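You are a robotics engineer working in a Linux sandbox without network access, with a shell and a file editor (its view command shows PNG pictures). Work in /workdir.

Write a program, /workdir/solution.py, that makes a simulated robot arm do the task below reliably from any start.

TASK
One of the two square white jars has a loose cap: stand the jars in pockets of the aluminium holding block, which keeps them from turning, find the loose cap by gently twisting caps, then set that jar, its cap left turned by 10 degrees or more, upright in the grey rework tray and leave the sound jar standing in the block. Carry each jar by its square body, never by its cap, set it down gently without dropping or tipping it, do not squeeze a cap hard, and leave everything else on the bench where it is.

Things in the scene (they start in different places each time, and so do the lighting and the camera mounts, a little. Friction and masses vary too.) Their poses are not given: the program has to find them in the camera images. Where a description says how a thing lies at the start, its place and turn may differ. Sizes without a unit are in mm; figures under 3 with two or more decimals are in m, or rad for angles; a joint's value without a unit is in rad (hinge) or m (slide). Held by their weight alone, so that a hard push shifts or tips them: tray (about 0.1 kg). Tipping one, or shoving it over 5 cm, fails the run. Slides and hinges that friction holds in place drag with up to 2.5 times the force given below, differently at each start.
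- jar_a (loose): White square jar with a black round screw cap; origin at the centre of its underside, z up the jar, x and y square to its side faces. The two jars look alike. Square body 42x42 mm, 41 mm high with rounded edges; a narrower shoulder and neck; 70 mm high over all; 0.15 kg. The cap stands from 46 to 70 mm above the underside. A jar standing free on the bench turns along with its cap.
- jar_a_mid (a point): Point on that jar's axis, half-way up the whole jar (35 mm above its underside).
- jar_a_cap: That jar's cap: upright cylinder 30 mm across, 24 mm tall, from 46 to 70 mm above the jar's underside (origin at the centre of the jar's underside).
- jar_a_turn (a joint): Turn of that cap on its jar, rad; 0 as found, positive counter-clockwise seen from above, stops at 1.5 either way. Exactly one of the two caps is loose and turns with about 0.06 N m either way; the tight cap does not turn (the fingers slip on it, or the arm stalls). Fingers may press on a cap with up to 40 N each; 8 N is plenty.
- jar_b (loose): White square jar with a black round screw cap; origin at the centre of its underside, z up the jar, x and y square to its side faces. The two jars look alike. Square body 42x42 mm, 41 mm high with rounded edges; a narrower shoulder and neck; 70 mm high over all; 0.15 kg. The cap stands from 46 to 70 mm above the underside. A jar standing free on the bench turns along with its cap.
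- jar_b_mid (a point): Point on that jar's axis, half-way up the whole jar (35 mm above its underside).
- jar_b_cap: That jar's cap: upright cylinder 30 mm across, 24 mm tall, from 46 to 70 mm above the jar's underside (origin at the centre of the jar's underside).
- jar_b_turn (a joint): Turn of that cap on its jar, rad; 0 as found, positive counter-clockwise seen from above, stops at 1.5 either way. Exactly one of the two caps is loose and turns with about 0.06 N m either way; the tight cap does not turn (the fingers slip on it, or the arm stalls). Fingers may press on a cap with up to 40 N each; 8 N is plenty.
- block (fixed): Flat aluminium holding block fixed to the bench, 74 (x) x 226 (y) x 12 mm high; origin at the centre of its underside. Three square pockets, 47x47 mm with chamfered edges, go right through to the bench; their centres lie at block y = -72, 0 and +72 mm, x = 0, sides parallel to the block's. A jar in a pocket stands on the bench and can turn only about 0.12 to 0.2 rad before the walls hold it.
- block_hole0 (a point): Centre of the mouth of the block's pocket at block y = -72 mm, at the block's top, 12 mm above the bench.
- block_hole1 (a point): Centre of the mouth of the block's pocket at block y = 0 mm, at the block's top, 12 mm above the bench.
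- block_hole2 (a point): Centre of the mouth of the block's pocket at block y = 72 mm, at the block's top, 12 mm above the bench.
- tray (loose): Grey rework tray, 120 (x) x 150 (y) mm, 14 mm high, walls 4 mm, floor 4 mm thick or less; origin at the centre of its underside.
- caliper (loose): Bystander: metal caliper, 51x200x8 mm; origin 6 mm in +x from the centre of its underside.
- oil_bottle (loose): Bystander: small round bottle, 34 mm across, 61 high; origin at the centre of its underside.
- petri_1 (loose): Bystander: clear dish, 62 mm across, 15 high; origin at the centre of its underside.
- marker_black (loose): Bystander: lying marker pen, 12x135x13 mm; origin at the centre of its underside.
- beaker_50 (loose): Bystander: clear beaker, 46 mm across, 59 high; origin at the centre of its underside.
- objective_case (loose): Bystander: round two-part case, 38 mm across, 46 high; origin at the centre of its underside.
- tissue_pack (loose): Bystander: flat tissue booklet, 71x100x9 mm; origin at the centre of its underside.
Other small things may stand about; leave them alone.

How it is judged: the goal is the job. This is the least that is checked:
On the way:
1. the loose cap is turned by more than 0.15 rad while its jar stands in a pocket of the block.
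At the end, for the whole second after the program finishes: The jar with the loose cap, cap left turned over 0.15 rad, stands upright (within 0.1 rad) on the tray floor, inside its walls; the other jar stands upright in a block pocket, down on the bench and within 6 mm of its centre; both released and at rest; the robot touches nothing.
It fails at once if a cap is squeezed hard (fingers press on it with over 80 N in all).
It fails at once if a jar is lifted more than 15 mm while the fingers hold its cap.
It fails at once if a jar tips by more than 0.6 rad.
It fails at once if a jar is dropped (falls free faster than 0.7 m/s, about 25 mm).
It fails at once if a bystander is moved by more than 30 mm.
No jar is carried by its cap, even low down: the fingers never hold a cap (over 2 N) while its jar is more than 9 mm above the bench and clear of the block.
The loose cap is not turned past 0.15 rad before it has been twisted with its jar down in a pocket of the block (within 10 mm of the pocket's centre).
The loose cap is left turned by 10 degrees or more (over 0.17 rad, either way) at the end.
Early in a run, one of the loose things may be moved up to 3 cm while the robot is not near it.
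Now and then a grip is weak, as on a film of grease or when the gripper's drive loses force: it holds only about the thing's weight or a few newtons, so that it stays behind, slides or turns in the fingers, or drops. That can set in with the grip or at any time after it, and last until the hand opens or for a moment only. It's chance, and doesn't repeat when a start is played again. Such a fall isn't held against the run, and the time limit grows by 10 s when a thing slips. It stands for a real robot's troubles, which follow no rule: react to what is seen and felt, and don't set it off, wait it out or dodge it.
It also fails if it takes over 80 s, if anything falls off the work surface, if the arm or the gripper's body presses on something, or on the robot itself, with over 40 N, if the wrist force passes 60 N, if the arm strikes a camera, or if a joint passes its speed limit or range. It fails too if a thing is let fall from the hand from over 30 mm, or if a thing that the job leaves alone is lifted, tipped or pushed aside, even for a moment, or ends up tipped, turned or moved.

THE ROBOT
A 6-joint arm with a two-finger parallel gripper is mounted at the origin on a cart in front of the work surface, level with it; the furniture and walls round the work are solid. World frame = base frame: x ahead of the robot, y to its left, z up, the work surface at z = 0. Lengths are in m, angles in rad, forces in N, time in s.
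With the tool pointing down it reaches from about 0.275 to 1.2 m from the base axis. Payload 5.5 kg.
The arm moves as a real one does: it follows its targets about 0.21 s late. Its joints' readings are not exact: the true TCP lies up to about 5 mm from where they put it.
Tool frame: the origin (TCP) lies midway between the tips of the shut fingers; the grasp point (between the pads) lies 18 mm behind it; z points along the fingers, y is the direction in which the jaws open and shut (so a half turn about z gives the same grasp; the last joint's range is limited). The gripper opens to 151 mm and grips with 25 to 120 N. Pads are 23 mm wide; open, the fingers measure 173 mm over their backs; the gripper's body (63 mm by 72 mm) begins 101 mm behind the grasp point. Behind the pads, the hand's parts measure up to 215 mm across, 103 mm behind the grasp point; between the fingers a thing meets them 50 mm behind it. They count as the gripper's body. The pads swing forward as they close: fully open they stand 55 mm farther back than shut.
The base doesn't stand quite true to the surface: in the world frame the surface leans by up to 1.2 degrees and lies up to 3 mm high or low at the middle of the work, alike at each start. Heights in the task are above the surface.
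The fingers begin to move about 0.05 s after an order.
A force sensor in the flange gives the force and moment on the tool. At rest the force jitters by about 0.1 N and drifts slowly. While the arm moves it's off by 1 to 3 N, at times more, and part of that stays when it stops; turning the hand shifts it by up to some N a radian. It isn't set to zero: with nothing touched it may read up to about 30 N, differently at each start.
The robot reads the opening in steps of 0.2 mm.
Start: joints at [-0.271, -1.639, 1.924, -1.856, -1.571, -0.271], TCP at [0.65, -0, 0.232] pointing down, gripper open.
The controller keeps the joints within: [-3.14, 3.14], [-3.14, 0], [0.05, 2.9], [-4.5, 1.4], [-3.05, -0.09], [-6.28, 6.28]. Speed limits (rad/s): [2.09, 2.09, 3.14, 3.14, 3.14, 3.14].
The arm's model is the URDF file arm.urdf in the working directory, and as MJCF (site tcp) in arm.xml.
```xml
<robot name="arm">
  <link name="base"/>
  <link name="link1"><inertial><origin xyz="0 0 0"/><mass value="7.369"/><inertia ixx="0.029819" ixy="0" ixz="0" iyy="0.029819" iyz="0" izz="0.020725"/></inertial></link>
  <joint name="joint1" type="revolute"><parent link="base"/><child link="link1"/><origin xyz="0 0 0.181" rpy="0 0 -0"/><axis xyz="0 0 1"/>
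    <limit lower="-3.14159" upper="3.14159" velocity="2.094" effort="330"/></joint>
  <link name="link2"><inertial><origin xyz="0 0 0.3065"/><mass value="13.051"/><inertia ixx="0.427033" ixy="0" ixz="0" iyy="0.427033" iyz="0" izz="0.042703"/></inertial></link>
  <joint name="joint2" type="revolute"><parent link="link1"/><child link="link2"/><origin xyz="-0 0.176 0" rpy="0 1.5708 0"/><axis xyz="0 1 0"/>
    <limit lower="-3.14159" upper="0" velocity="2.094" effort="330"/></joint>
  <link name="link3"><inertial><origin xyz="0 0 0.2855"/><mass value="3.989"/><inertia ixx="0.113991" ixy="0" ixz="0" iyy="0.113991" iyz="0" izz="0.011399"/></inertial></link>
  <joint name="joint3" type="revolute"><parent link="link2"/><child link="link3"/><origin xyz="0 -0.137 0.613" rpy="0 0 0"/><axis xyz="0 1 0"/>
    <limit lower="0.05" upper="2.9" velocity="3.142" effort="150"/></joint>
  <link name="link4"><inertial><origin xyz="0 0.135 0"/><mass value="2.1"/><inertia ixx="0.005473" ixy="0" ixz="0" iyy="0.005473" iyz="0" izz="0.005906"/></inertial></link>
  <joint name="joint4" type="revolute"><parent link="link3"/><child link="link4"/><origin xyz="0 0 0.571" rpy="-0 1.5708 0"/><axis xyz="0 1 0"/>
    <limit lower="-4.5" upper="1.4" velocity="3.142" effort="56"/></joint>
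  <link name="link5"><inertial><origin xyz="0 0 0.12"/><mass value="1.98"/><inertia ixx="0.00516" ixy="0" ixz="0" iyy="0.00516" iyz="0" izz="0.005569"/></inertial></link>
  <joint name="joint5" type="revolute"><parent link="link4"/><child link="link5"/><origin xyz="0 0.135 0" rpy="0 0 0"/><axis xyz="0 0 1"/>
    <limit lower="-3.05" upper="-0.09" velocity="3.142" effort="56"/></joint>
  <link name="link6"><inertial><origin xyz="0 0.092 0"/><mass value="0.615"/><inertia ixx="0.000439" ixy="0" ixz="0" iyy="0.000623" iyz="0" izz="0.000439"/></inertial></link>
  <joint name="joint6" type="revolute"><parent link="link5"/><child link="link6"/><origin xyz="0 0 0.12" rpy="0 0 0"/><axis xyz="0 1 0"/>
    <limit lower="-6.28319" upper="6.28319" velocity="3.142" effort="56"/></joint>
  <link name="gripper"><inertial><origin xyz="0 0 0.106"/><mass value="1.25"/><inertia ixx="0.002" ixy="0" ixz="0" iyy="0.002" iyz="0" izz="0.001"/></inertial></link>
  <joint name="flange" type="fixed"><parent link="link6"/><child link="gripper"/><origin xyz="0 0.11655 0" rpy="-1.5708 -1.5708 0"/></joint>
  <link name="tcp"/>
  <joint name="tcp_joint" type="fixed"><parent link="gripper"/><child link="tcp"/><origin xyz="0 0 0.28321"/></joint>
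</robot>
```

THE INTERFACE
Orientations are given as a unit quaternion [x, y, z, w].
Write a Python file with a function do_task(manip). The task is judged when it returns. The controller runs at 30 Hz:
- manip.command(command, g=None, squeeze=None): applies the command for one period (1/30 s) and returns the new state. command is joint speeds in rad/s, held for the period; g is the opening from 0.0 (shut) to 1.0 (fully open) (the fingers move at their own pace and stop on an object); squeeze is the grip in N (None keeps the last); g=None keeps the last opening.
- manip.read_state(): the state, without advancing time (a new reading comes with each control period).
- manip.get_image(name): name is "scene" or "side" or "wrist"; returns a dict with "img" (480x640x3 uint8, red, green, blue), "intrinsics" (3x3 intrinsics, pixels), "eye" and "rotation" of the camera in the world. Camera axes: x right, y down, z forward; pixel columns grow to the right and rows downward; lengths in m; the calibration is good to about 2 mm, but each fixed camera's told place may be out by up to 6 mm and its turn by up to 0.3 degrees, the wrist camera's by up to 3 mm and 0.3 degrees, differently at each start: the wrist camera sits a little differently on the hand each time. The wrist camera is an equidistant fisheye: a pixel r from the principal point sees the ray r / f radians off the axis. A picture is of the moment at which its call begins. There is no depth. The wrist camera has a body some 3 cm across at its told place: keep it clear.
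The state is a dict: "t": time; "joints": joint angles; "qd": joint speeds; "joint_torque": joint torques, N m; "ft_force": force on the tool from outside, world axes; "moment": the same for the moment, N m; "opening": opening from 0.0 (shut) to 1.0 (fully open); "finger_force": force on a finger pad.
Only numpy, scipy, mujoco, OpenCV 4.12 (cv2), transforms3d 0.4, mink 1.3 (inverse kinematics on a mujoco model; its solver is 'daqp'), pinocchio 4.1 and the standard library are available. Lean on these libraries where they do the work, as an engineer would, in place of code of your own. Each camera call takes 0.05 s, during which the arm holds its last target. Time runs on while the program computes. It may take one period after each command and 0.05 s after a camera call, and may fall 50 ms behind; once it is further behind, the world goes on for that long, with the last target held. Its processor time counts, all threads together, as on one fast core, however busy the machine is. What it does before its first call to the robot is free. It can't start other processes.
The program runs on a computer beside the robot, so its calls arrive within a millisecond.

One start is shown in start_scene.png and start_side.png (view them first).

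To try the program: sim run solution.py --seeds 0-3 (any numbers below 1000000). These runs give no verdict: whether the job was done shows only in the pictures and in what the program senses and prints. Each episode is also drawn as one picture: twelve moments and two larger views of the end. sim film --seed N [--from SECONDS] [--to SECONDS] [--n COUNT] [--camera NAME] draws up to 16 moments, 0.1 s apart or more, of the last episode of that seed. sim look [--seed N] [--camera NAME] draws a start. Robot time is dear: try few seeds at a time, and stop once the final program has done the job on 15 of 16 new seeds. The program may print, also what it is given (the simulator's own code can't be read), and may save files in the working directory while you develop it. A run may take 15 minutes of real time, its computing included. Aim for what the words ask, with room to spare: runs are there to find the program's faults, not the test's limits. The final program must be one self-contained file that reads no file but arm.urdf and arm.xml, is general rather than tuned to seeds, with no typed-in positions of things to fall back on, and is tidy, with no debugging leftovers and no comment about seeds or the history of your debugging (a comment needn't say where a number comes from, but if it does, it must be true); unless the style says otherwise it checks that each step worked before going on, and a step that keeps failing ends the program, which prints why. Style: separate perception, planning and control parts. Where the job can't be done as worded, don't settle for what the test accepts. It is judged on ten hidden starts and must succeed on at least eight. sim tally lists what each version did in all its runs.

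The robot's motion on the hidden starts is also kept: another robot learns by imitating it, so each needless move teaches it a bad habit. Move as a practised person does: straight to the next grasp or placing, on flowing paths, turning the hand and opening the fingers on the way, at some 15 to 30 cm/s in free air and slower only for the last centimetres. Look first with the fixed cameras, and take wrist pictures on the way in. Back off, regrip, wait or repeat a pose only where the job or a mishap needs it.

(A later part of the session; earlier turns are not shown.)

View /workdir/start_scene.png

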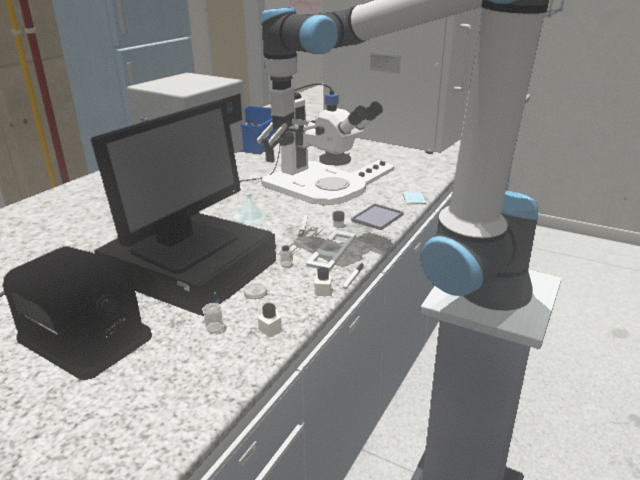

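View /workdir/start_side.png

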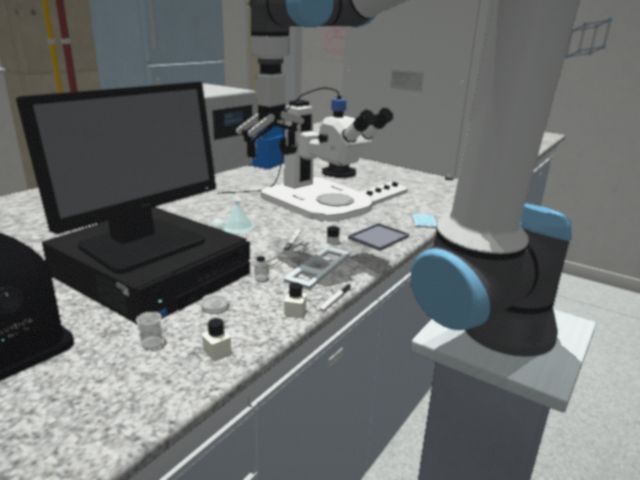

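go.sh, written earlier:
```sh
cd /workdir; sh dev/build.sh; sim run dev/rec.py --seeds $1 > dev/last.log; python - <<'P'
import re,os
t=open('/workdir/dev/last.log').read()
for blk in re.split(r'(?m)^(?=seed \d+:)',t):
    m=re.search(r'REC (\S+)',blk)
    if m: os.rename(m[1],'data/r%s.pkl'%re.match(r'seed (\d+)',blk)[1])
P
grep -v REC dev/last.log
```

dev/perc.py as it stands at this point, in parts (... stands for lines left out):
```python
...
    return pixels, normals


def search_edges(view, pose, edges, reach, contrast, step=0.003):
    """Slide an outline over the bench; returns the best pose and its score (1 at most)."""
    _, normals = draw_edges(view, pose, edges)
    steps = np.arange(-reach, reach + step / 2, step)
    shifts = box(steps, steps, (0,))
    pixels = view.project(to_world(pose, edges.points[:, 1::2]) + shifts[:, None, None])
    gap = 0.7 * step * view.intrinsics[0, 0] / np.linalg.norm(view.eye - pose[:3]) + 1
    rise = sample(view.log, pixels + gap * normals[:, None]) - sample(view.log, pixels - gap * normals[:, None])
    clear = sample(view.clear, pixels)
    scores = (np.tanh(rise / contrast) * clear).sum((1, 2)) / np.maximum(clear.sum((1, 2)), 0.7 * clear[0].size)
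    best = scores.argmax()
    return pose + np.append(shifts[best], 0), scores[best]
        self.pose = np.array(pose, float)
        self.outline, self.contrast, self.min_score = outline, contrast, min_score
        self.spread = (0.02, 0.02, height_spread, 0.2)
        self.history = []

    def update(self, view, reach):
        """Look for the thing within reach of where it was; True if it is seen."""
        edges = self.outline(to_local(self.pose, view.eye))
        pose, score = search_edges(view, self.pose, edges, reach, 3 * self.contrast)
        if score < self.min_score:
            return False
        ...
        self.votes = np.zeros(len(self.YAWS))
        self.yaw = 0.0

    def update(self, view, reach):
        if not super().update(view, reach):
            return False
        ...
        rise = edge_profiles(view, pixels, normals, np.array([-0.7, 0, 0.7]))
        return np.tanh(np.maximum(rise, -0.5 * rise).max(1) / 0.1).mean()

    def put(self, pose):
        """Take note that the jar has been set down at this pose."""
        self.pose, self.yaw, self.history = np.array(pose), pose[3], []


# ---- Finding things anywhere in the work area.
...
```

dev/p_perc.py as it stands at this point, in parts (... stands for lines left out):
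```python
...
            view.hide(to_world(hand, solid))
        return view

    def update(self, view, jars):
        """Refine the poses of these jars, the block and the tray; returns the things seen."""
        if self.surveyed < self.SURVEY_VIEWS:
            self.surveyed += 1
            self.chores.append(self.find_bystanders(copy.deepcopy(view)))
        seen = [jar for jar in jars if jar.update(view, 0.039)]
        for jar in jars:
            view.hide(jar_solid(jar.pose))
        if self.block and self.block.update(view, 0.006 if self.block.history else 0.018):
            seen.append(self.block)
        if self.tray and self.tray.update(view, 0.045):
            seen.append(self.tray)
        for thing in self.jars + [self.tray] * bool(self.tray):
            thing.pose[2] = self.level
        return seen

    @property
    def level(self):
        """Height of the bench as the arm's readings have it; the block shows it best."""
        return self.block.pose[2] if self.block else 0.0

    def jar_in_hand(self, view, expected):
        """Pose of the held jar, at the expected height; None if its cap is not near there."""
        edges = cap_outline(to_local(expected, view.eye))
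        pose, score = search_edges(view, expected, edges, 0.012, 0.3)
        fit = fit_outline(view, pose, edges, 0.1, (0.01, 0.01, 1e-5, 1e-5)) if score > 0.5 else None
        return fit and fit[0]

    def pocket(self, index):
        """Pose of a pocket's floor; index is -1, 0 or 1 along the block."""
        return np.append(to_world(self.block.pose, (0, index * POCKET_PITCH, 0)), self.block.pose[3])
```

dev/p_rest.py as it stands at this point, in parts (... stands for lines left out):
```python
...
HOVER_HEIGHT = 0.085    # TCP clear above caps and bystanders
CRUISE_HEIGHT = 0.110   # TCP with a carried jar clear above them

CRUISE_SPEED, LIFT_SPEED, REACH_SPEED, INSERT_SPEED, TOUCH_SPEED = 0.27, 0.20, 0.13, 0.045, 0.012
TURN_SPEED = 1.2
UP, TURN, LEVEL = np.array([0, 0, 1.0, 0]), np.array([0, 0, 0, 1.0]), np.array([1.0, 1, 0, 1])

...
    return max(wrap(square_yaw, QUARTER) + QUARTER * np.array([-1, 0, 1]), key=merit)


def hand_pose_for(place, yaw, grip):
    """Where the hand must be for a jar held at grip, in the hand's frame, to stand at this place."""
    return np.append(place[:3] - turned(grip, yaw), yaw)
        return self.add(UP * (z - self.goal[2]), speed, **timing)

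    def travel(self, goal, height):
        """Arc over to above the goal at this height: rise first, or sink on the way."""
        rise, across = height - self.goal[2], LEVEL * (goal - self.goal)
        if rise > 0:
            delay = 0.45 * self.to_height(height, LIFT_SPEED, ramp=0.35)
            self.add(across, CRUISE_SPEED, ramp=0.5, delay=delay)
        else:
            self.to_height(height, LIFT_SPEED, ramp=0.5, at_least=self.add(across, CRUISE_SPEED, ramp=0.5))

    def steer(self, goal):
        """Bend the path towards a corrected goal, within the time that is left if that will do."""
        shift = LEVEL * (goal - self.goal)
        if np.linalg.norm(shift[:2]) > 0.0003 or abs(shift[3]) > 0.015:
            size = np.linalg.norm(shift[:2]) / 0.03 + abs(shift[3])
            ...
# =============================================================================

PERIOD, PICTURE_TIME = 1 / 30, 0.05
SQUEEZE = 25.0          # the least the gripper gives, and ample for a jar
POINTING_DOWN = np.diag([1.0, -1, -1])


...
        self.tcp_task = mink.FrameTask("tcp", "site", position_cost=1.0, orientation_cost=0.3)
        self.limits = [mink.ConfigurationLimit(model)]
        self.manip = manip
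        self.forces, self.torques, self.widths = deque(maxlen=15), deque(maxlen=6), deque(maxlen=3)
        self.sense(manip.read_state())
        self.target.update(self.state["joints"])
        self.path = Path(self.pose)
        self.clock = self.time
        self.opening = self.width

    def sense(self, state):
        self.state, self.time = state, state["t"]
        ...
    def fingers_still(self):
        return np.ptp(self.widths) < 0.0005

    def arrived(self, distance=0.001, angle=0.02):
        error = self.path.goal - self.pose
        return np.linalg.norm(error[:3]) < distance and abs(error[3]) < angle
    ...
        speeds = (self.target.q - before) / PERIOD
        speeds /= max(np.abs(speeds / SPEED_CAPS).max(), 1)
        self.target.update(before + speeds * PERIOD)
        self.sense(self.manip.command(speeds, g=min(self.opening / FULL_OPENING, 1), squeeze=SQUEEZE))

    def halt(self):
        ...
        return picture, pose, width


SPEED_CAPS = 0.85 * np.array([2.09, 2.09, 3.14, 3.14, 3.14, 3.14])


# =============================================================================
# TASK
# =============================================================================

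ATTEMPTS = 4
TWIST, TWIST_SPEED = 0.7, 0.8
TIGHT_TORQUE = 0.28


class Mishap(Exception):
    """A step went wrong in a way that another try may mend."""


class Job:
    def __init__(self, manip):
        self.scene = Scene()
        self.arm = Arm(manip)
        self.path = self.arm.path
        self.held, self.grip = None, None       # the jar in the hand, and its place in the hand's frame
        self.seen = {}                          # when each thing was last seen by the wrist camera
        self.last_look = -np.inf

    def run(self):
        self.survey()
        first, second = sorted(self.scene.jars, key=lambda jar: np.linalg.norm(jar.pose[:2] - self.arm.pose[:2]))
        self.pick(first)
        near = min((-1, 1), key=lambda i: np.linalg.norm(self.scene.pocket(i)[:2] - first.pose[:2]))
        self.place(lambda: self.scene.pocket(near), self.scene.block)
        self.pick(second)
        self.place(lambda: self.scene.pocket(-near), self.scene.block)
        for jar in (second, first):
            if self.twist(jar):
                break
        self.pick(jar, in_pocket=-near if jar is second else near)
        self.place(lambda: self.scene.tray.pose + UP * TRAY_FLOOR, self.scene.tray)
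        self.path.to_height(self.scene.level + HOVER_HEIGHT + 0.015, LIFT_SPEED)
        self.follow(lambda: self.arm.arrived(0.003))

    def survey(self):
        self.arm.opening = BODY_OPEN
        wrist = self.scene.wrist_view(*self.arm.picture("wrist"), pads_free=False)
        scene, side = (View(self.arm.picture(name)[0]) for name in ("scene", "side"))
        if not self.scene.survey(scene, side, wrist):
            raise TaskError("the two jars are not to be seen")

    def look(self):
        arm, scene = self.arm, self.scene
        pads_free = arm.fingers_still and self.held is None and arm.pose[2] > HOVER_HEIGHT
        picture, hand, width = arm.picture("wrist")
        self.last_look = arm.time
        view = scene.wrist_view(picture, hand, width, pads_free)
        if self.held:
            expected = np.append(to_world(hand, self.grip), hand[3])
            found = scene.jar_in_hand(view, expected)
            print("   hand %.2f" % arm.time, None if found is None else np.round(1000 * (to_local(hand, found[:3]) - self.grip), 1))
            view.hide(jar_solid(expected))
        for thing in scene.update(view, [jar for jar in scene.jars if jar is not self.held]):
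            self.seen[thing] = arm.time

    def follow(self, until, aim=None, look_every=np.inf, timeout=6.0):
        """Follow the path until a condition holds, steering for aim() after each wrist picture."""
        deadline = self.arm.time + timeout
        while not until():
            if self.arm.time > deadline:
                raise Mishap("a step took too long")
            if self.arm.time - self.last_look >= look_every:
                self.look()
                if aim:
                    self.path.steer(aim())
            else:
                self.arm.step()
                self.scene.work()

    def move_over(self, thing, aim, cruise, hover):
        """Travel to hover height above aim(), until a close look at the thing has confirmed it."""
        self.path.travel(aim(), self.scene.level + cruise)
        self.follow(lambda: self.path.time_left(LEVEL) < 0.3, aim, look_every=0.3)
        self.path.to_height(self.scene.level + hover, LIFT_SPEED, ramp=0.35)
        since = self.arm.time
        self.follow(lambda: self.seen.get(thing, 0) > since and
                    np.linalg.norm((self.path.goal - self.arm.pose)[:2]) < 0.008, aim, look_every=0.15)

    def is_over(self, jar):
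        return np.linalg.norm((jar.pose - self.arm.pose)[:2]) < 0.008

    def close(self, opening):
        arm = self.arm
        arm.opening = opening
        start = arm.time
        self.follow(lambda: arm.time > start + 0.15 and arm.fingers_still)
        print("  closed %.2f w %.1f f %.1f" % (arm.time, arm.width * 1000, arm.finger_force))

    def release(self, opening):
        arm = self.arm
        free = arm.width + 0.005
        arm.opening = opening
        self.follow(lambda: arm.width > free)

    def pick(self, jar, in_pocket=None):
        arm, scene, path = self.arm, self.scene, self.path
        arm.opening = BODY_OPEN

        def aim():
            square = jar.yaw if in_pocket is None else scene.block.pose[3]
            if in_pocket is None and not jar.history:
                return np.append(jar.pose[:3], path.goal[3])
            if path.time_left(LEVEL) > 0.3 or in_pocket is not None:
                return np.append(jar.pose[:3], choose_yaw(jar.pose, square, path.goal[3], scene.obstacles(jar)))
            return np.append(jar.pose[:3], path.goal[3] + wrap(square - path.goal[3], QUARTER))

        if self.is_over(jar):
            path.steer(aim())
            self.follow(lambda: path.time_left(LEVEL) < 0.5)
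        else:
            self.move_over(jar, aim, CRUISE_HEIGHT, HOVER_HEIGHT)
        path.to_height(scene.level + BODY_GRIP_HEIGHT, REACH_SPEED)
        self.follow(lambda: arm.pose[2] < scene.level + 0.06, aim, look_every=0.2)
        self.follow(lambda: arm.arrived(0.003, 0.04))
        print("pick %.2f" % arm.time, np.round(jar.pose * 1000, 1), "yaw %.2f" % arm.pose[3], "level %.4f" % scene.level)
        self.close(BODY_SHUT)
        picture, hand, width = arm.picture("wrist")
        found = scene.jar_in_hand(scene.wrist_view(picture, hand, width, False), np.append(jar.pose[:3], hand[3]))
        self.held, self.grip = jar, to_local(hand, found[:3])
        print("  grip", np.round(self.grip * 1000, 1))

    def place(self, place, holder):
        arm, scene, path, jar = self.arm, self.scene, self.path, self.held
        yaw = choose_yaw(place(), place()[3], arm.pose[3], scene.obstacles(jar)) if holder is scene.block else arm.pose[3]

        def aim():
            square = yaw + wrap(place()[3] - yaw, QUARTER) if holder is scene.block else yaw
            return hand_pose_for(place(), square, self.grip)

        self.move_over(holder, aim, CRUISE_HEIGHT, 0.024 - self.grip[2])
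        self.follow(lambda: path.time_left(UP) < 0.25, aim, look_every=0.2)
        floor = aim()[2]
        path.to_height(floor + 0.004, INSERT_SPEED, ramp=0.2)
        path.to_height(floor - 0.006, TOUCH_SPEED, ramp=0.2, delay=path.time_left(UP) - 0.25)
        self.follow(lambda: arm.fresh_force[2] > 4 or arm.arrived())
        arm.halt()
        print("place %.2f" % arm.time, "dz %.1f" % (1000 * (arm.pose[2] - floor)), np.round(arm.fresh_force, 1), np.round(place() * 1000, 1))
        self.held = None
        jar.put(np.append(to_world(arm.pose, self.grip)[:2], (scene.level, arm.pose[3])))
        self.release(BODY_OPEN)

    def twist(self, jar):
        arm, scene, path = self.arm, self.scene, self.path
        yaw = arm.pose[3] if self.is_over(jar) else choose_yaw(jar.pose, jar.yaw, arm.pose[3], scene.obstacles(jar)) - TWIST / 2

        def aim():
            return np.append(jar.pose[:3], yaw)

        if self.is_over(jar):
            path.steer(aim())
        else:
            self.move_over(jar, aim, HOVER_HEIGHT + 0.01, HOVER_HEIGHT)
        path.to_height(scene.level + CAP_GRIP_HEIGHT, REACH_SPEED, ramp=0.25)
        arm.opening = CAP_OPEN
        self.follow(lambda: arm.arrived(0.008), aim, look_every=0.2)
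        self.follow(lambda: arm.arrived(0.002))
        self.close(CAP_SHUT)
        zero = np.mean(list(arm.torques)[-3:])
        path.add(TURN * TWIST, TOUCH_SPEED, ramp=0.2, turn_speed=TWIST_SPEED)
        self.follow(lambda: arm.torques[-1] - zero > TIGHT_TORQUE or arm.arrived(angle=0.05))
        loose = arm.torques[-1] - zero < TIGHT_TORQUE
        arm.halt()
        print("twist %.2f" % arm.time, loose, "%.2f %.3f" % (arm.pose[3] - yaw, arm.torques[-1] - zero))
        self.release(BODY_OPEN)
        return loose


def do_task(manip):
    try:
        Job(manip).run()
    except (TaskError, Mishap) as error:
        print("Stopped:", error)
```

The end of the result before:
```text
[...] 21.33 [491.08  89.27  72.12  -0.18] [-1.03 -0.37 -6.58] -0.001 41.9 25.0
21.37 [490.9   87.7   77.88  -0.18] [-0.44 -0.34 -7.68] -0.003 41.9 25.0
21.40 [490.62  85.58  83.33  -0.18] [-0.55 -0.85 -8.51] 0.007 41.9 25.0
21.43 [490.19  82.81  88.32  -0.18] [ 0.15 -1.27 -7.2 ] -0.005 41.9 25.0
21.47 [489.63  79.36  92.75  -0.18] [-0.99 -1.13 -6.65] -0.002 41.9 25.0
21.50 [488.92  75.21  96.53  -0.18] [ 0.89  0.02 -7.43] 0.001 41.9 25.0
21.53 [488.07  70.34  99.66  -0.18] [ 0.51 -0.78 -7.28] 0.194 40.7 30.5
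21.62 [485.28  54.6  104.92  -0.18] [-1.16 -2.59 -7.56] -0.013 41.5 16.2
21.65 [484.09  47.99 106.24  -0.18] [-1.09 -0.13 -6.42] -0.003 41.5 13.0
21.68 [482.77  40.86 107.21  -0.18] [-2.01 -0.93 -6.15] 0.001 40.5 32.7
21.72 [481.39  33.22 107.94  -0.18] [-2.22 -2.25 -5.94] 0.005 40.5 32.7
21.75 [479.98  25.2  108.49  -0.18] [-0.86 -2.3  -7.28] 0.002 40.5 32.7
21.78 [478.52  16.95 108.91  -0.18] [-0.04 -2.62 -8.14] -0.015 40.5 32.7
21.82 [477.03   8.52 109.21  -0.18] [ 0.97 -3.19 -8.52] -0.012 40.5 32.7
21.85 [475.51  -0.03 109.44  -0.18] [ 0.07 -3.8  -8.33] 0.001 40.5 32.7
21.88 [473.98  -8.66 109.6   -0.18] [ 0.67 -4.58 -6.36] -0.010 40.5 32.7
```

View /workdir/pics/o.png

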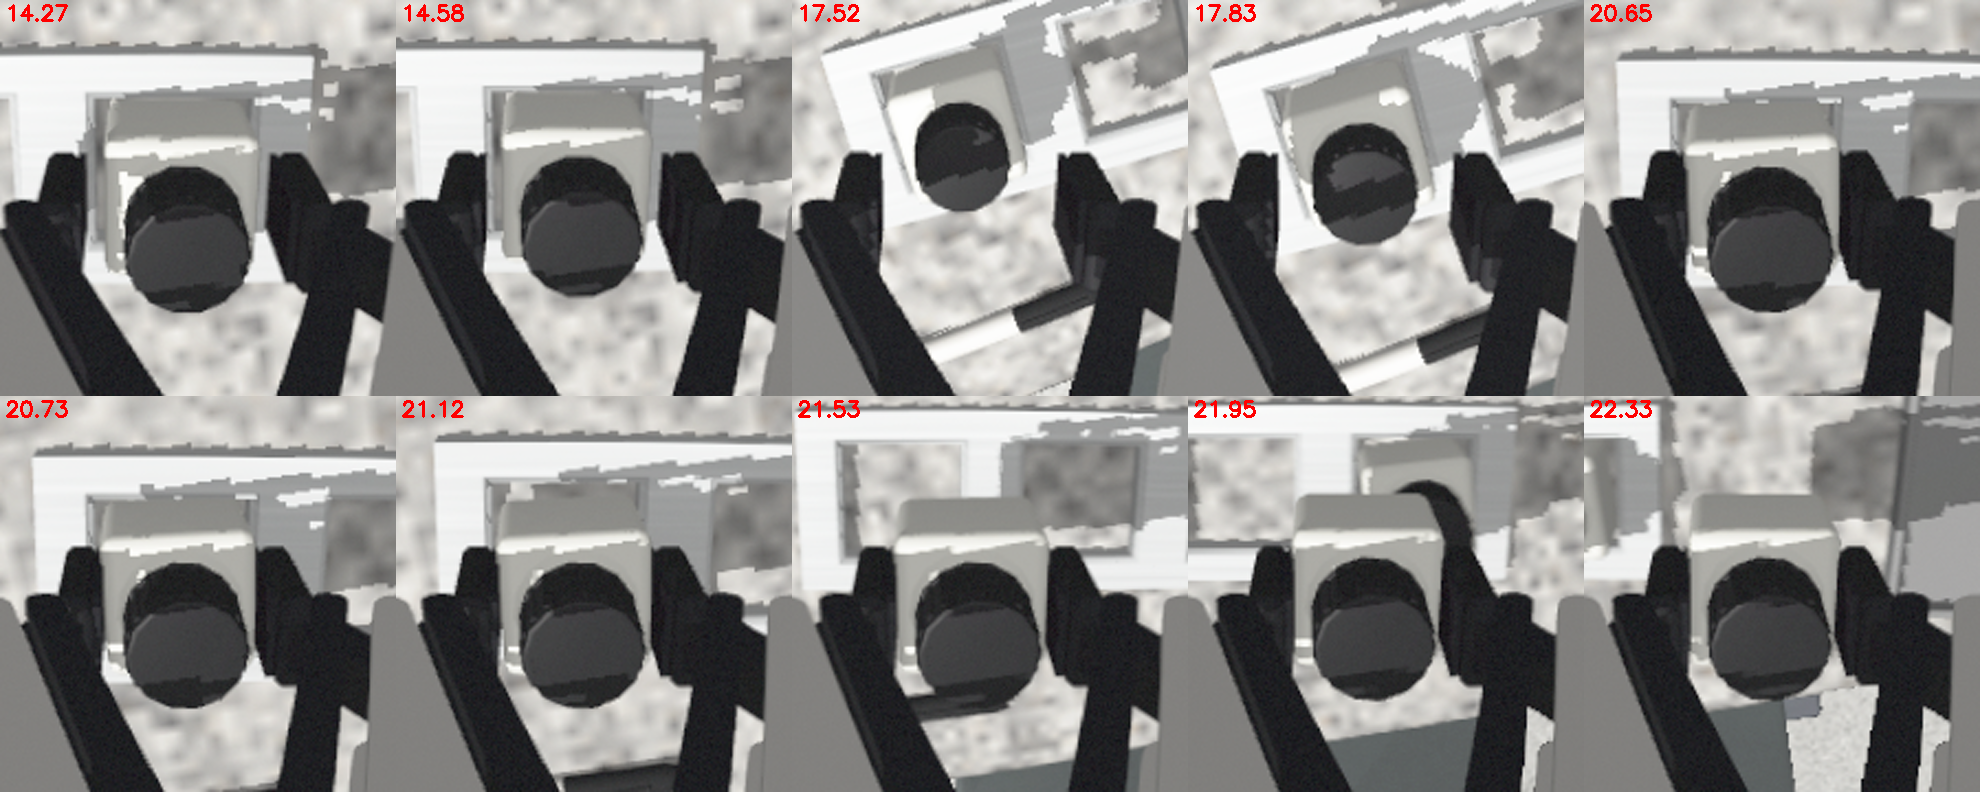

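```bash
cd /workdir/dev; python - <<'E'
p=open('p_perc.py').read()
# search with places to avoid
p=p.replace('''def search_edges(view, pose, edges, reach, contrast, step=0.003):
    """Slide an outline over the bench; returns the best pose and its score (1 at most)."""''','''def search_edges(view, pose, edges, reach, contrast, taken=(), step=0.003):
    """Slide an outline over the bench, past the places taken; returns the best pose and its score."""''')
p=p.replace('''    shifts = box(steps, steps, (0,))
''','''    shifts = box(steps, steps, (0,))
    for place in taken:
        shifts = shifts[np.linalg.norm(pose[:2] + shifts[:, :2] - place, axis=1) > 0.03]
    if not len(shifts):
        return pose, 0.0
''')
p=p.replace('''    def update(self, view, reach):
        """Look''','''    def update(self, view, reach, taken=()):
        """Look''').replace("reach, 3 * self.contrast)","reach, 3 * self.contrast, taken)")
p=p.replace('''    def update(self, view, reach):
        if not super().update(view, reach):''','''    def update(self, view, reach, taken=()):
        if not super().update(view, reach, taken):''')
p=p.replace('''        self.history = []

    def update''','''        self.raised = 0.0       # height of its underside above the bench
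        self.history = []

    def update''')
p=p.replace('''    def put(self, pose):
        """Take note that the jar has been set down at this pose."""
        self.pose, self.yaw, self.history = np.array(pose), pose[3], []
''','''    def put(self, position, yaw, raised=0.0):
        """Take note that the jar is now somewhere else."""
        self.pose[:2], self.yaw, self.raised, self.history = position[:2], yaw, raised, []

    def cap_shape(self, view):
        """From the cap's size and roundness: its height above the expected one, and the misfit in pixels."""
        edges = cap_outline(to_local(self.pose, view.eye))
        fit = fit_outline(view, self.pose, edges, self.contrast, (0.02, 0.02, 0.03, 1e-5))
        if fit is None:
            return 0.0, np.inf
        return fit[0][2] - self.pose[2], np.abs(edge_errors(fit[1], fit[0])).mean()
''')
a=p.index('    def update(self, view, jars):'); b=p.index('    @property\n    def level')
p=p[:a]+'''    def update(self, view, jars):
        """Refine the poses of these jars, the block and the tray; returns the things seen."""
        if self.surveyed < self.SURVEY_VIEWS:
            self.surveyed += 1
            self.chores.append(self.find_bystanders(copy.deepcopy(view)))
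        seen = [jar for jar in jars if self.update_jar(view, jar, 0.039)]
        for jar in jars:
            view.hide(jar_solid(jar.pose))
        if self.block and self.block.update(view, 0.006 if self.block.history else 0.018):
            seen.append(self.block)
        if self.tray:
            self.tray.pose[2] = self.level
            if self.tray.update(view, 0.045):
                seen.append(self.tray)
        return seen

    def update_jar(self, view, jar, reach):
        jar.pose[2] = self.level + jar.raised
        black_tops = [other.pose[:2] for other in self.jars if other is not jar]
        return jar.update(view, reach, black_tops + [place for place, _ in self.bystanders[:2]])

    def refind(self, view, jar):
        """Look widely for a jar that has left the hand; True if it is seen standing."""
        if not self.update_jar(view, jar, 0.09):
            return False
        height, misfit = jar.cap_shape(view)
        print("   refind", np.round(jar.pose * 1000), "h %.1f misfit %.2f support %.2f" % (height * 1000, misfit, jar.body_support(view, jar.yaw)))
        if misfit > 0.6 or height < -0.012:
            return False
        if height > 0.007:
            jar.put(jar.pose, jar.yaw, jar.raised + height)
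            return self.update_jar(view, jar, 0.018)
        return True

    def refind_from_afar(self, view, jar):
        """The same with a fixed camera, which takes in the whole work area."""
        others = [other.pose[:2] for other in self.jars if other is not jar] + [p for p, _ in self.bystanders]
        places = [p for p in find_jars(view, 3) if np.linalg.norm(p - np.array(others), axis=1).min() > 0.045]
        if places:
            jar.put(places[0], jar.yaw)
        return bool(places)

'''+p[b:]
a=p.index('    def jar_in_hand')
p=p[:a]+'''    def pocket(self, index):
        """Pose of a pocket's floor; index is -1, 0 or 1 along the block."""
        return np.append(to_world(self.block.pose, (0, index * POCKET_PITCH, 0)), self.block.pose[3])


def jar_in_hand(view, hand, grip):
    """Where the held jar shows in the hand's frame if it hangs as high as grip says; None if unseen."""
    expected = np.append(to_world(hand, grip), hand[3])
    edges = cap_outline(to_local(expected, view.eye))
    pose, score = search_edges(view, expected, edges, 0.009, 0.3)
    fit = fit_outline(view, pose, edges, 0.1, (0.01, 0.01, 1e-5, 1e-5)) if score > 0.45 else None
    return None if fit is None else to_local(hand, fit[0][:3])


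def slide_in_hand(view, hand, grip, slide):
    """How far the jar has slid down from grip, given a guess. The slanting view shows it as a shift."""
    shown = jar_in_hand(view, hand, grip - (0, 0, slide))
    if shown is None:
        return slide
    sight = to_local(hand, view.eye) - shown - (0, 0, (CAP_BOTTOM + CAP_TOP) / 2)
    return float(np.clip(slide + (shown[0] - grip[0]) * sight[2] / sight[0], -0.01, 0.025))


'''
open('p_perc.py','w').write(p)

r=open('p_rest.py').read()
r=r.replace('''        """Arc over to above the goal at this height: rise first, or sink on the way."""''','''        """Arc over to above the goal at this height.

        From below, rise first. From above, sink on the way, and draw back from
        the tall equipment at the rear of the bench before swinging across.
        """''')
r=r.replace('''        if rise > 0:
            delay = 0.45 * self.to_height(height, LIFT_SPEED, ramp=0.35)
            self.add(across, CRUISE_SPEED, ramp=0.5, delay=delay)
        else:
            self.to_height(height, LIFT_SPEED, ramp=0.5, at_least=self.add(across, CRUISE_SPEED, ramp=0.5))
''','''        if rise > 0:
            delay = 0.45 * self.to_height(height, LIFT_SPEED, ramp=0.35)
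            self.add(across, CRUISE_SPEED, ramp=0.5, delay=delay)
        else:
            back = across * (1, 0, 0, 0)
            duration = max(self.add(back, 0.7 * CRUISE_SPEED, ramp=0.5),
                           self.add(across - back, 0.8 * CRUISE_SPEED, ramp=0.5))
            self.to_height(height, LIFT_SPEED, ramp=0.5, at_least=duration)
''')
r=r.replace("0.045, 0.012\n","0.045, 0.010\n")
r=r.replace('''def hand_pose_for(''','''class Pocket:
    """A pocket of the block as a place for a jar."""

    raised = 0.0

    def __init__(self, scene, index):
        self.scene, self.index, self.holder = scene, index, scene.block

    @property
    def pose(self):
        return self.scene.pocket(self.index)

    def hand_yaw(self, jar, present_yaw):
        return choose_yaw(self.pose, self.pose[3], present_yaw, self.scene.obstacles(jar))

    def holds(self, jar):
        return jar.raised == 0 and np.linalg.norm((jar.pose - self.pose)[:2]) < 0.005


class TrayMiddle:
    """The middle of the tray as a place for a jar."""

    raised = TRAY_FLOOR

    def __init__(self, scene):
        self.scene, self.holder = scene, scene.tray

    @property
    def pose(self):
        return self.holder.pose + UP * TRAY_FLOOR

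    def hand_yaw(self, jar, present_yaw):
        return present_yaw

    def holds(self, jar):
        room = np.array(TRAY_HALF) - TRAY_WALL - JAR_WIDTH / np.sqrt(2)
        return bool(np.all(np.abs(to_local(self.pose, jar.pose[:3])[:2]) < room))


def hand_pose_for(''')
r=r.replace('''SQUEEZE = 25.0          # the least the gripper gives, and ample for a jar
''','''SPEED_CAPS = 0.85 * np.array([2.09, 2.09, 3.14, 3.14, 3.14, 3.14])
LIGHT_SQUEEZE, FIRM_SQUEEZE = 25.0, 80.0
''').replace('''SPEED_CAPS = 0.85 * np.array([2.09, 2.09, 3.14, 3.14, 3.14, 3.14])


# ====''','''# ====''').replace("self.opening = self.width\n","self.opening, self.squeeze = self.width, LIGHT_SQUEEZE\n").replace("squeeze=SQUEEZE","squeeze=self.squeeze")
r=r.replace('''        self.sense(self.manip.command(speeds, g=min(self.opening / FULL_OPENING, 1), squeeze=self.squeeze))
''','''        self.sense(self.manip.command(speeds, g=min(self.opening / FULL_OPENING, 1), squeeze=self.squeeze))
''')
r=r.replace('''    def arrived(self,''','''    def load(self):
        """Upward force and twisting moment on the tool, a little smoothed; offsets included."""
        return np.array([np.mean(list(self.forces)[-2:], 0)[2], np.mean(self.torques)])

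    def arrived(self,''').replace("deque(maxlen=15), deque(maxlen=6)","deque(maxlen=15), deque(maxlen=3)")
a=r.index('ATTEMPTS = 4')
r=r[:a]+'''ATTEMPTS = 4
TOUCH_FORCE, BUMP_FORCE = 4.5, 12.0
TWIST, TWIST_SPEED = 0.65, 0.7      # a pocket's play takes up to 0.2 rad of the twist
TIGHT_TORQUE = 0.26                 # a loose cap takes 0.06 to 0.15 N m
CAP_PRESS, ARM_STIFFNESS = 9.0, 30e3
DRAGGED_YAW = 0.08                  # about how far the twist turns a jar in its pocket


class Mishap(Exception):
    """A step went wrong in a way that another try may mend."""


class Hold:
    """A jar in the hand: its place in the hand's frame, and where the hand took it."""

    def __init__(self, jar, grip, taken_at):
        self.jar, self.grip, self.taken_at = jar, grip, taken_at
        self.slide = 0.0
        self.may_go_back = True


class Job:
    """The steps of the task. Each checks its outcome and raises a Mishap if it is wrong."""

    def __init__(self, manip):
        self.scene = Scene()
        self.arm = Arm(manip)
        self.path = self.arm.path
        self.hold = None
        self.seen_at = {}
        self.last_look = -np.inf

    def run(self):
        scene = self.scene
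        self.survey()
        first, second = sorted(scene.jars, key=lambda jar: np.linalg.norm((jar.pose - self.arm.pose)[:2]))
        self.persist("picking up the first jar", first, lambda: self.pick(first))
        near, far = sorted((Pocket(scene, -1), Pocket(scene, 1)),
                           key=lambda pocket: np.linalg.norm((pocket.pose - second.pose)[:2]))
        pockets = {first: near, second: far}
        for jar, pocket in pockets.items():
            self.persist("standing a jar in the block", jar, lambda: self.transfer(jar, pocket))
        for jar in (second, first):
            if self.persist("twisting a cap", jar, lambda: self.cap_is_loose(jar, pockets[jar])):
                self.persist("setting the jar in the tray", jar, lambda: self.finish(jar, pockets[jar]))
                return
        raise TaskError("neither cap gave way")

    def persist(self, what, jar, step):
        trouble = None
        for _ in range(ATTEMPTS):
            try:
                if trouble:
                    self.recover(jar)
                return step()
            except Mishap as mishap:
                trouble = mishap
                print(f"{self.arm.time:.1f} s, {what}: {trouble}")
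        raise TaskError(f"{what} keeps failing: {trouble}")

    # ---- Looking and moving

    def survey(self):
        self.arm.opening = BODY_OPEN
        wrist = self.scene.wrist_view(*self.arm.picture("wrist"), pads_free=False)
        for _ in range(ATTEMPTS):
            scene, side = (View(self.arm.picture(name)[0]) for name in ("scene", "side"))
            if self.scene.survey(scene, side, wrist):
                return
        raise TaskError("the two jars are not to be seen")

    def wrist_view(self):
        arm = self.arm
        pads_free = arm.fingers_still and not self.hold and arm.pose[2] > HOVER_HEIGHT
        picture, hand, width = arm.picture("wrist")
        self.last_look = arm.time
        return self.scene.wrist_view(picture, hand, width, pads_free), hand

    def look(self):
        view, hand = self.wrist_view()
        jars, hold = self.scene.jars, self.hold
        if hold:
            hold.slide = slide_in_hand(view, hand, hold.grip, hold.slide)
            if abs(hold.slide) > 0.001: print("   slide %.2f %.1f w %.1f f %.1f" % (self.arm.time, hold.slide * 1000, self.arm.width * 1000, self.arm.finger_force))
            view.hide(jar_solid(np.append(to_world(hand, hold.grip - (0, 0, hold.slide)), hand[3])))
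            jars = [jar for jar in jars if jar is not hold.jar]
        for thing in self.scene.update(view, jars):
            self.seen_at[thing] = self.arm.time

    def follow(self, until, aim=None, look_every=np.inf, patience=2.0):
        """Follow the path until a condition holds, steering for aim() after each wrist picture."""
        deadline = self.arm.time + self.path.time_left() + patience
        while not until():
            if self.arm.time > deadline:
                raise Mishap("the hand did not get there, or did not see what it should")
            if self.arm.time - self.last_look >= look_every:
                self.look()
                if aim:
                    self.path.steer(aim())
            else:
                self.arm.step()
                self.scene.work()
            if self.hold:
                self.watch_grip()

    def wait(self, duration):
        end = self.arm.time + duration
        self.follow(lambda: self.arm.time >= end - 1e-6)

    def watch_grip(self):
        """Tighten a slipping grip, give up a lift that has hardly begun, and notice a lost jar."""
        arm, hold = self.arm, self.hold
        if arm.width < (JAR_WIDTH + BODY_SHUT) / 2 - 0.001:
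            hold.jar.put(arm.pose, arm.pose[3])
            self.hold = None
            raise Mishap("the jar slipped out of the fingers")
        if hold.slide > 0.002 or arm.finger_force < LIGHT_SQUEEZE / 3:
            arm.squeeze = FIRM_SQUEEZE
        if np.linalg.norm((self.path.at(self.path.now) - hold.taken_at)[:2]) > 0.015:
            hold.may_go_back = False
        if hold.slide > 0.006 and hold.may_go_back:
            raise Mishap("the jar is sliding in the fingers")

    def is_over(self, jar):
        return np.linalg.norm((jar.pose - self.arm.pose)[:2]) < 0.007

    def move_over(self, thing, aim, cruise, hover):
        """Travel to hover height above aim(), until a close look at the thing has confirmed it."""
        arm, path = self.arm, self.path
        path.travel(aim(), self.scene.level + cruise)
        self.follow(lambda: path.time_left(LEVEL) < 0.3, aim, look_every=0.25)
        path.to_height(self.scene.level + hover(), LIFT_SPEED, ramp=0.35)
        since = arm.time

        def confirmed():
            off = path.goal - arm.pose
            return self.seen_at.get(thing, 0) > since and np.linalg.norm(off[:2]) < 0.008 and abs(off[3]) < 0.15

        self.follow(confirmed, aim, look_every=0.15, patience=1.2)

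    def reach_round(self, jar, aim, height):
        """Bring the open fingers to this height on the jar, looking on the way and feeling for bumps."""
        arm = self.arm

        def within(distance):
            if arm.fresh_force[2] > BUMP_FORCE:
                arm.halt()
                self.path.to_height(self.scene.level + HOVER_HEIGHT, REACH_SPEED)
                self.follow(lambda: arm.arrived(0.005))
                raise Mishap("the fingers came down on something")
            return arm.arrived(distance, 15 * distance)

        self.path.to_height(self.scene.level + jar.raised + height, REACH_SPEED, ramp=0.28)
        self.follow(lambda: within(0.022), aim, look_every=0.2)
        self.follow(lambda: within(0.002))

    def close(self, opening, width):
        """Close on something of about this width."""
        arm = self.arm
        arm.opening, arm.squeeze = opening, LIGHT_SQUEEZE
        self.wait(0.15)
        self.follow(lambda: arm.fingers_still)
        print("  closed %.2f w %.1f f %.1f" % (arm.time, arm.width * 1000, arm.finger_force))
        if abs(arm.width - width) > 0.004 or arm.finger_force < LIGHT_SQUEEZE / 2:
            raise Mishap(f"poor grip ({arm.width * 1000:.0f} mm, {arm.finger_force:.0f} N)")

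    def release(self):
        arm = self.arm
        free = min(arm.width + 0.005, BODY_OPEN - 0.003)
        self.hold, arm.opening, arm.squeeze = None, BODY_OPEN, LIGHT_SQUEEZE
        self.follow(lambda: arm.width > free)

    # ---- Carrying a jar

    def pick(self, jar, square_yaw=None):
        """Take a jar by its body. square_yaw is its yaw, if that is known better than it is seen."""
        arm, path = self.arm, self.path

        def aim():
            yaw, square = path.goal[3], jar.yaw if square_yaw is None else square_yaw
            if not jar.votes.any():
                return np.append(jar.pose[:3], yaw)
            if self.is_over(jar) or (path.time_left(LEVEL) < 0.3 and abs(wrap(square - yaw, QUARTER)) < 0.15):
                return np.append(jar.pose[:3], yaw + wrap(square - yaw, QUARTER))
            return np.append(jar.pose[:3], choose_yaw(jar.pose, square, yaw, self.scene.obstacles(jar)))

        if self.is_over(jar):
            path.steer(aim())
            self.follow(lambda: path.time_left(LEVEL) < 0.5)
        else:
            self.move_over(jar, aim, CRUISE_HEIGHT, lambda: HOVER_HEIGHT + jar.raised)
        self.reach_round(jar, aim, BODY_GRIP_HEIGHT)
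        print("pick %.2f" % arm.time, np.round(jar.pose[:3] * 1000, 1), "yaw %.2f" % arm.pose[3], "clear %.0f" % (1000 * finger_clearance(jar.pose, arm.pose[3], self.scene.obstacles(jar))))
        self.close(BODY_SHUT, JAR_WIDTH)
        view, hand = self.wrist_view()
        grip = jar_in_hand(view, hand, to_local(hand, jar.pose[:3]))
        if grip is None:
            raise Mishap("the jar does not show between the fingers")
        print("  grip", np.round(grip * 1000, 1))
        self.hold = Hold(jar, grip, hand)

    def transfer(self, jar, spot, square_yaw=None):
        """Get a jar to a spot, from the hand or from wherever it stands."""
        if not self.hold:
            if spot.holds(jar):
                return
            self.pick(jar, square_yaw)
        hold = self.hold
        twist = spot.hand_yaw(jar, self.arm.pose[3]) - spot.pose[3]

        def aim():
            return hand_pose_for(spot.pose, spot.pose[3] + twist, hold.grip)

        self.move_over(spot.holder, aim, CRUISE_HEIGHT, lambda: 0.024 - hold.grip[2] + max(hold.slide, 0))
        self.follow(lambda: self.path.time_left(UP) < 0.25, aim, look_every=0.2)
        self.set_down(aim()[2], spot.raised)

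    def set_down(self, floor, raised):
        """Lower the jar until it is felt to stand, and let go. floor is the hand's height then."""
        arm, path, hold = self.arm, self.path, self.hold
        hold.may_go_back = False
        for _ in range(3):
            expected = floor + max(hold.slide, 0)
            path.to_height(min(expected + 0.004, path.goal[2]), INSERT_SPEED, ramp=0.2)
            path.to_height(floor - 0.005, TOUCH_SPEED, ramp=0.2, delay=max(path.time_left(UP) - 0.25, 0))
            self.follow(lambda: arm.fresh_force[2] > TOUCH_FORCE or arm.arrived())
            push = arm.fresh_force
            arm.halt()
            print("place %.2f" % arm.time, "dz %.1f" % (1000 * (arm.pose[2] - floor)), np.round(push, 1), "level %.1f" % (1000 * self.scene.level))
            self.look_if_high(expected)
            if arm.pose[2] < floor + max(hold.slide, 0) + 0.006:
                hold.jar.put(to_world(arm.pose, hold.grip), arm.pose[3], raised)
                self.release()
                return
            # On the pocket's rim: ease off, and give way to the chamfer's sideways push.
            path.add(np.append(0.002 * push[:2] / max(np.linalg.norm(push[:2]), 3), (0.003, 0)), INSERT_SPEED, ramp=0.15)
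            self.follow(arm.arrived)
        raise Mishap("the jar will not go down")

    def look_if_high(self, expected):
        """A touch that comes too early may only mean that the jar has slid since the last picture."""
        if self.arm.pose[2] > expected + 0.006:
            self.look()

    def finish(self, jar, pocket):
        """Take the jar to the tray, draw back, and see that it stands there."""
        tray = TrayMiddle(self.scene)
        self.transfer(jar, tray, pocket.pose[3] + DRAGGED_YAW if pocket.holds(jar) else None)
        self.path.to_height(self.scene.level + CRUISE_HEIGHT, LIFT_SPEED, ramp=0.35)
        since = self.arm.time + 0.4
        self.follow(lambda: self.seen_at.get(jar, 0) > since and self.arm.arrived(0.005), look_every=0.3)
        print("end %.2f" % self.arm.time, np.round(to_local(tray.pose, jar.pose[:3]) * 1000, 1))
        if not tray.holds(jar):
            raise Mishap("the jar does not stand in the tray")

    def recover(self, jar):
        """After a mishap: put back what is held, open the hand, and find the jar again."""
        arm, path, hold = self.arm, self.path, self.hold
        path.brake()
        if hold:
            hold.may_go_back = False
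            if np.linalg.norm((path.goal - hold.taken_at)[:2]) > 0.04:
                path.travel(hold.taken_at, self.scene.level + CRUISE_HEIGHT)
            else:
                path.steer(hold.taken_at)
            self.follow(lambda: path.time_left(LEVEL) < 0.2, look_every=0.25)
            path.to_height(min(hold.taken_at[2] + hold.slide + 0.02, path.goal[2]), LIFT_SPEED)
            self.follow(lambda: path.time_left(UP) < 0.25, look_every=0.25)
            self.set_down(hold.taken_at[2], jar.raised)
        self.release()
        self.follow(lambda: arm.fingers_still and arm.arrived(0.008, 0.1))
        if self.scene.refind(self.wrist_view()[0], jar):
            return
        for from_afar in (False, True):
            if from_afar and not self.scene.refind_from_afar(View(arm.picture("scene")[0]), jar):
                break
            # From a little behind the place, the fingers hide nothing of it.
            path.travel(np.append(jar.pose[:3] - turned((0.04, 0, 0), arm.pose[3]), arm.pose[3]),
                        self.scene.level + CRUISE_HEIGHT + 0.02)
            self.follow(lambda: arm.arrived(0.005, 0.1))
            if self.scene.refind(self.wrist_view()[0], jar):
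                return
        raise TaskError("the jar is not to be seen standing upright")

    # ---- Testing a cap

    def cap_is_loose(self, jar, pocket):
        """Twist the cap anticlockwise; a tight one is let go as soon as it resists."""
        arm, path = self.arm, self.path
        if not pocket.holds(jar):
            self.transfer(jar, pocket)
        yaw = arm.pose[3] if self.is_over(jar) else pocket.hand_yaw(jar, arm.pose[3]) - TWIST / 2

        def aim():
            return np.append(jar.pose[:3], yaw)

        if self.is_over(jar):
            path.steer(aim())
        else:
            self.move_over(jar, aim, HOVER_HEIGHT + 0.01, lambda: HOVER_HEIGHT)
        self.reach_round(jar, aim, CAP_GRIP_HEIGHT)
        if not pocket.holds(jar):
            raise Mishap("the jar is not down in its pocket")
        unloaded = arm.load()
        self.close(CAP_SHUT, 2 * CAP_RADIUS - 0.001)

        # Fingers that slip cannot keep up a light downward press, so the press
        # tells a cap that turns from a grip that turns on the cap.
        press = (arm.load() - unloaded)[0]
        path.add(-UP * (CAP_PRESS - press) / ARM_STIFFNESS, TOUCH_SPEED, ramp=0.08)
        path.add(TURN * TWIST, TOUCH_SPEED, ramp=0.2, turn_speed=TWIST_SPEED)

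        def resists():
            return arm.torques[-1] - unloaded[1] > TIGHT_TORQUE

        self.follow(lambda: resists() or arm.arrived(0.003, 0.05))
        tight, loaded = resists(), arm.load()
        arm.halt()
        self.release()
        if tight:
            print("twist %.2f tight %.2f" % (arm.time, arm.pose[3] - yaw))
            return False
        self.wait(2 * PERIOD)
        press0 = press
        press, torque = loaded - arm.load()
        print("twist %.2f loose %.2f press %.1f -> %.1f torque %.3f" % (arm.time, arm.pose[3] - yaw, press0, press, torque))
        if press < 3.0 or torque < 0.035:
            raise Mishap(f"the fingers may have slipped on the cap ({press:.1f} N, {torque:.3f} N m)")
        return True


def do_task(manip):
    try:
        Job(manip).run()
    except (TaskError, Mishap) as error:
        print("Stopped:", error)
'''
open('p_rest.py','w').write(r)
E
sh go.sh 10,15,18,11
```

```text
seed 10: ran (25.48 s)
  peaks (forces smoothed over 0.04 s; joint_speed as a share of its limit): {'wrist_N': 17.01, 'joint_speed': 0.34}
  printed:
    pick 3.30 [454.  316.1  -2.4] yaw -0.09 clear 38
      closed 3.57 w 41.1 f 27.1
      grip [ -0.1  -0.2 -20.6]
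       slide 4.00 6.8 w 41.9 f 3.6
    4.0 s, standing a jar in the block: the jar is sliding in the fingers
    4.1 s, standing a jar in the block: the jar slipped out of the fingers
       refind [454. 316.  -2.   1.] h -0.3 misfit 0.16 support 0.83
    pick 5.45 [454.2 316.   -2. ] yaw -0.07 clear 38
      closed 5.72 w 41.3 f 26.4
      grip [ -0.1  -0.2 -20.7]
    place 8.75 dz -0.5 [-3.7  0.5 13.7] level -2.0
    pick 12.03 [416.3 430.9  -1.9] yaw -0.67 clear 84
      closed 12.30 w 41.1 f 27.2
      grip [ -0.2  -0.2 -20.5]
    place 16.35 dz -1.5 [-3.   1.8 13.1] level -1.3
      closed 17.55 w 28.3 f 24.8
    twist 18.92 loose 0.62 press 0.3 -> 4.9 torque 0.086
    pick 19.92 [492.9 -30.4  -0.9] yaw -0.04 clear 63
      closed 20.18 w 41.3 f 25.6
      grip [  0.3  -0.  -20.1]
    place 23.17 dz 0.9 [-1.8  3.3 16.4] level -1.6
    end 24.18 [-0.  -0.  -0.1]
seed 15: ran (22.82 s)
  peaks (forces smoothed over 0.04 s; joint_speed as a share of its limit): {'wrist_N': 17.67, 'joint_speed': 0.34}
  printed:
    pick 3.33 [389.1 295.2   1.9] yaw 0.57 clear 45
      closed 3.60 w 41.1 f 26.9
      grip [ -0.1   0.2 -21.8]
    place 6.47 dz 1.1 [-1.1 -0.1 13.3] level 0.0
    pick 9.37 [4.558e+02 3.653e+02 1.000e-01] yaw 0.54 clear 85
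      closed 9.63 w 41.3 f 26.0
      grip [ -0.3   0.  -21.1]
    place 13.33 dz -2.0 [-0.6  0.2  4.7] level 1.6
      closed 14.53 w 28.3 f 24.7
    twist 15.90 loose 0.62 press 4.2 -> 7.2 torque 0.129
    pick 16.90 [519.2   4.1   1.6] yaw 0.02 clear 62
      closed 17.17 w 41.1 f 26.6
      grip [  0.3   0.2 -20.5]
    place 20.50 dz 0.7 [-1.3  2.9 15. ] level 1.0
    end 21.52 [-1.  -0.8 -0. ]
seed 18: ran (22.65 s)
  peaks (forces smoothed over 0.04 s; joint_speed as a share of its limit): {'wrist_N': 15.21, 'joint_speed': 0.34}
  printed:
    pick 3.17 [404.1 222.7   1.5] yaw 0.23 clear 152
      closed 3.43 w 41.1 f 27.0
      grip [ -0.1   0.2 -20.3]
    place 6.17 dz 0.3 [-6.6 -0.2 16.8] level 0.6
    pick 9.28 [5.258e+02 4.265e+02 2.000e-01] yaw 0.89 clear 30
      closed 9.55 w 41.1 f 27.0
      grip [ -0.3   0.1 -20.5]
    place 13.42 dz -1.4 [-3.8  1.2 13.7] level 0.9
      closed 14.62 w 28.3 f 24.9
    twist 16.02 loose 0.62 press 1.1 -> 6.9 torque 0.078
    pick 17.02 [529.4  13.7   1.6] yaw 0.04 clear 62
      closed 17.28 w 41.1 f 26.6
      grip [  0.5   0.2 -19.8]
    place 20.33 dz 0.8 [-1.2  2.2 13.7] level 0.8
    end 21.35 [-0.7  2.6 -0.1]
seed 11: ran (25.83 s)
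  peaks (forces smoothed over 0.04 s; joint_speed as a share of its limit): {'wrist_N': 15.62, 'joint_speed': 0.42}
  printed:
    pick 3.30 [ 5.239e+02  3.161e+02 -5.000e-01] yaw 0.44 clear 27
      closed 3.57 w 41.1 f 27.0
      grip [ -0.1   0.1 -20.5]
    place 6.85 dz -0.3 [-1.9  1.1 11.4] level -0.4
    pick 9.90 [4.047e+02 2.819e+02 2.000e-01] yaw 0.20 clear 145
      closed 10.17 w 41.1 f 26.0
      grip [  0.1   0.1 -20.5]
    place 13.73 dz 0.8 [-2.2  1.7 14.9] level -1.1
      closed 14.93 w 28.3 f 24.8
    twist 15.50 tight 0.17
      closed 18.03 w 28.3 f 24.6
    twist 19.40 loose 0.62 press 6.3 -> 7.7 torque 0.137
    pick 20.17 [477.4  42.7  -0.5] yaw -0.21 clear 62
      closed 20.43 w 41.1 f 26.3
      grip [  0.2   0.1 -20.5]
    place 23.48 dz 2.3 [-3.   7.  17.6] level -2.8
    end 24.53 [-1.1  1.4 -0.2]
seed 10 drawn, picture: /workdir/pics/film_37_10.png
seed 11 drawn, picture: /workdir/pics/film_37_11.png
seed 15 drawn, picture: /workdir/pics/film_37_15.png
seed 18 drawn, picture: /workdir/pics/film_37_18.png
4 run
```

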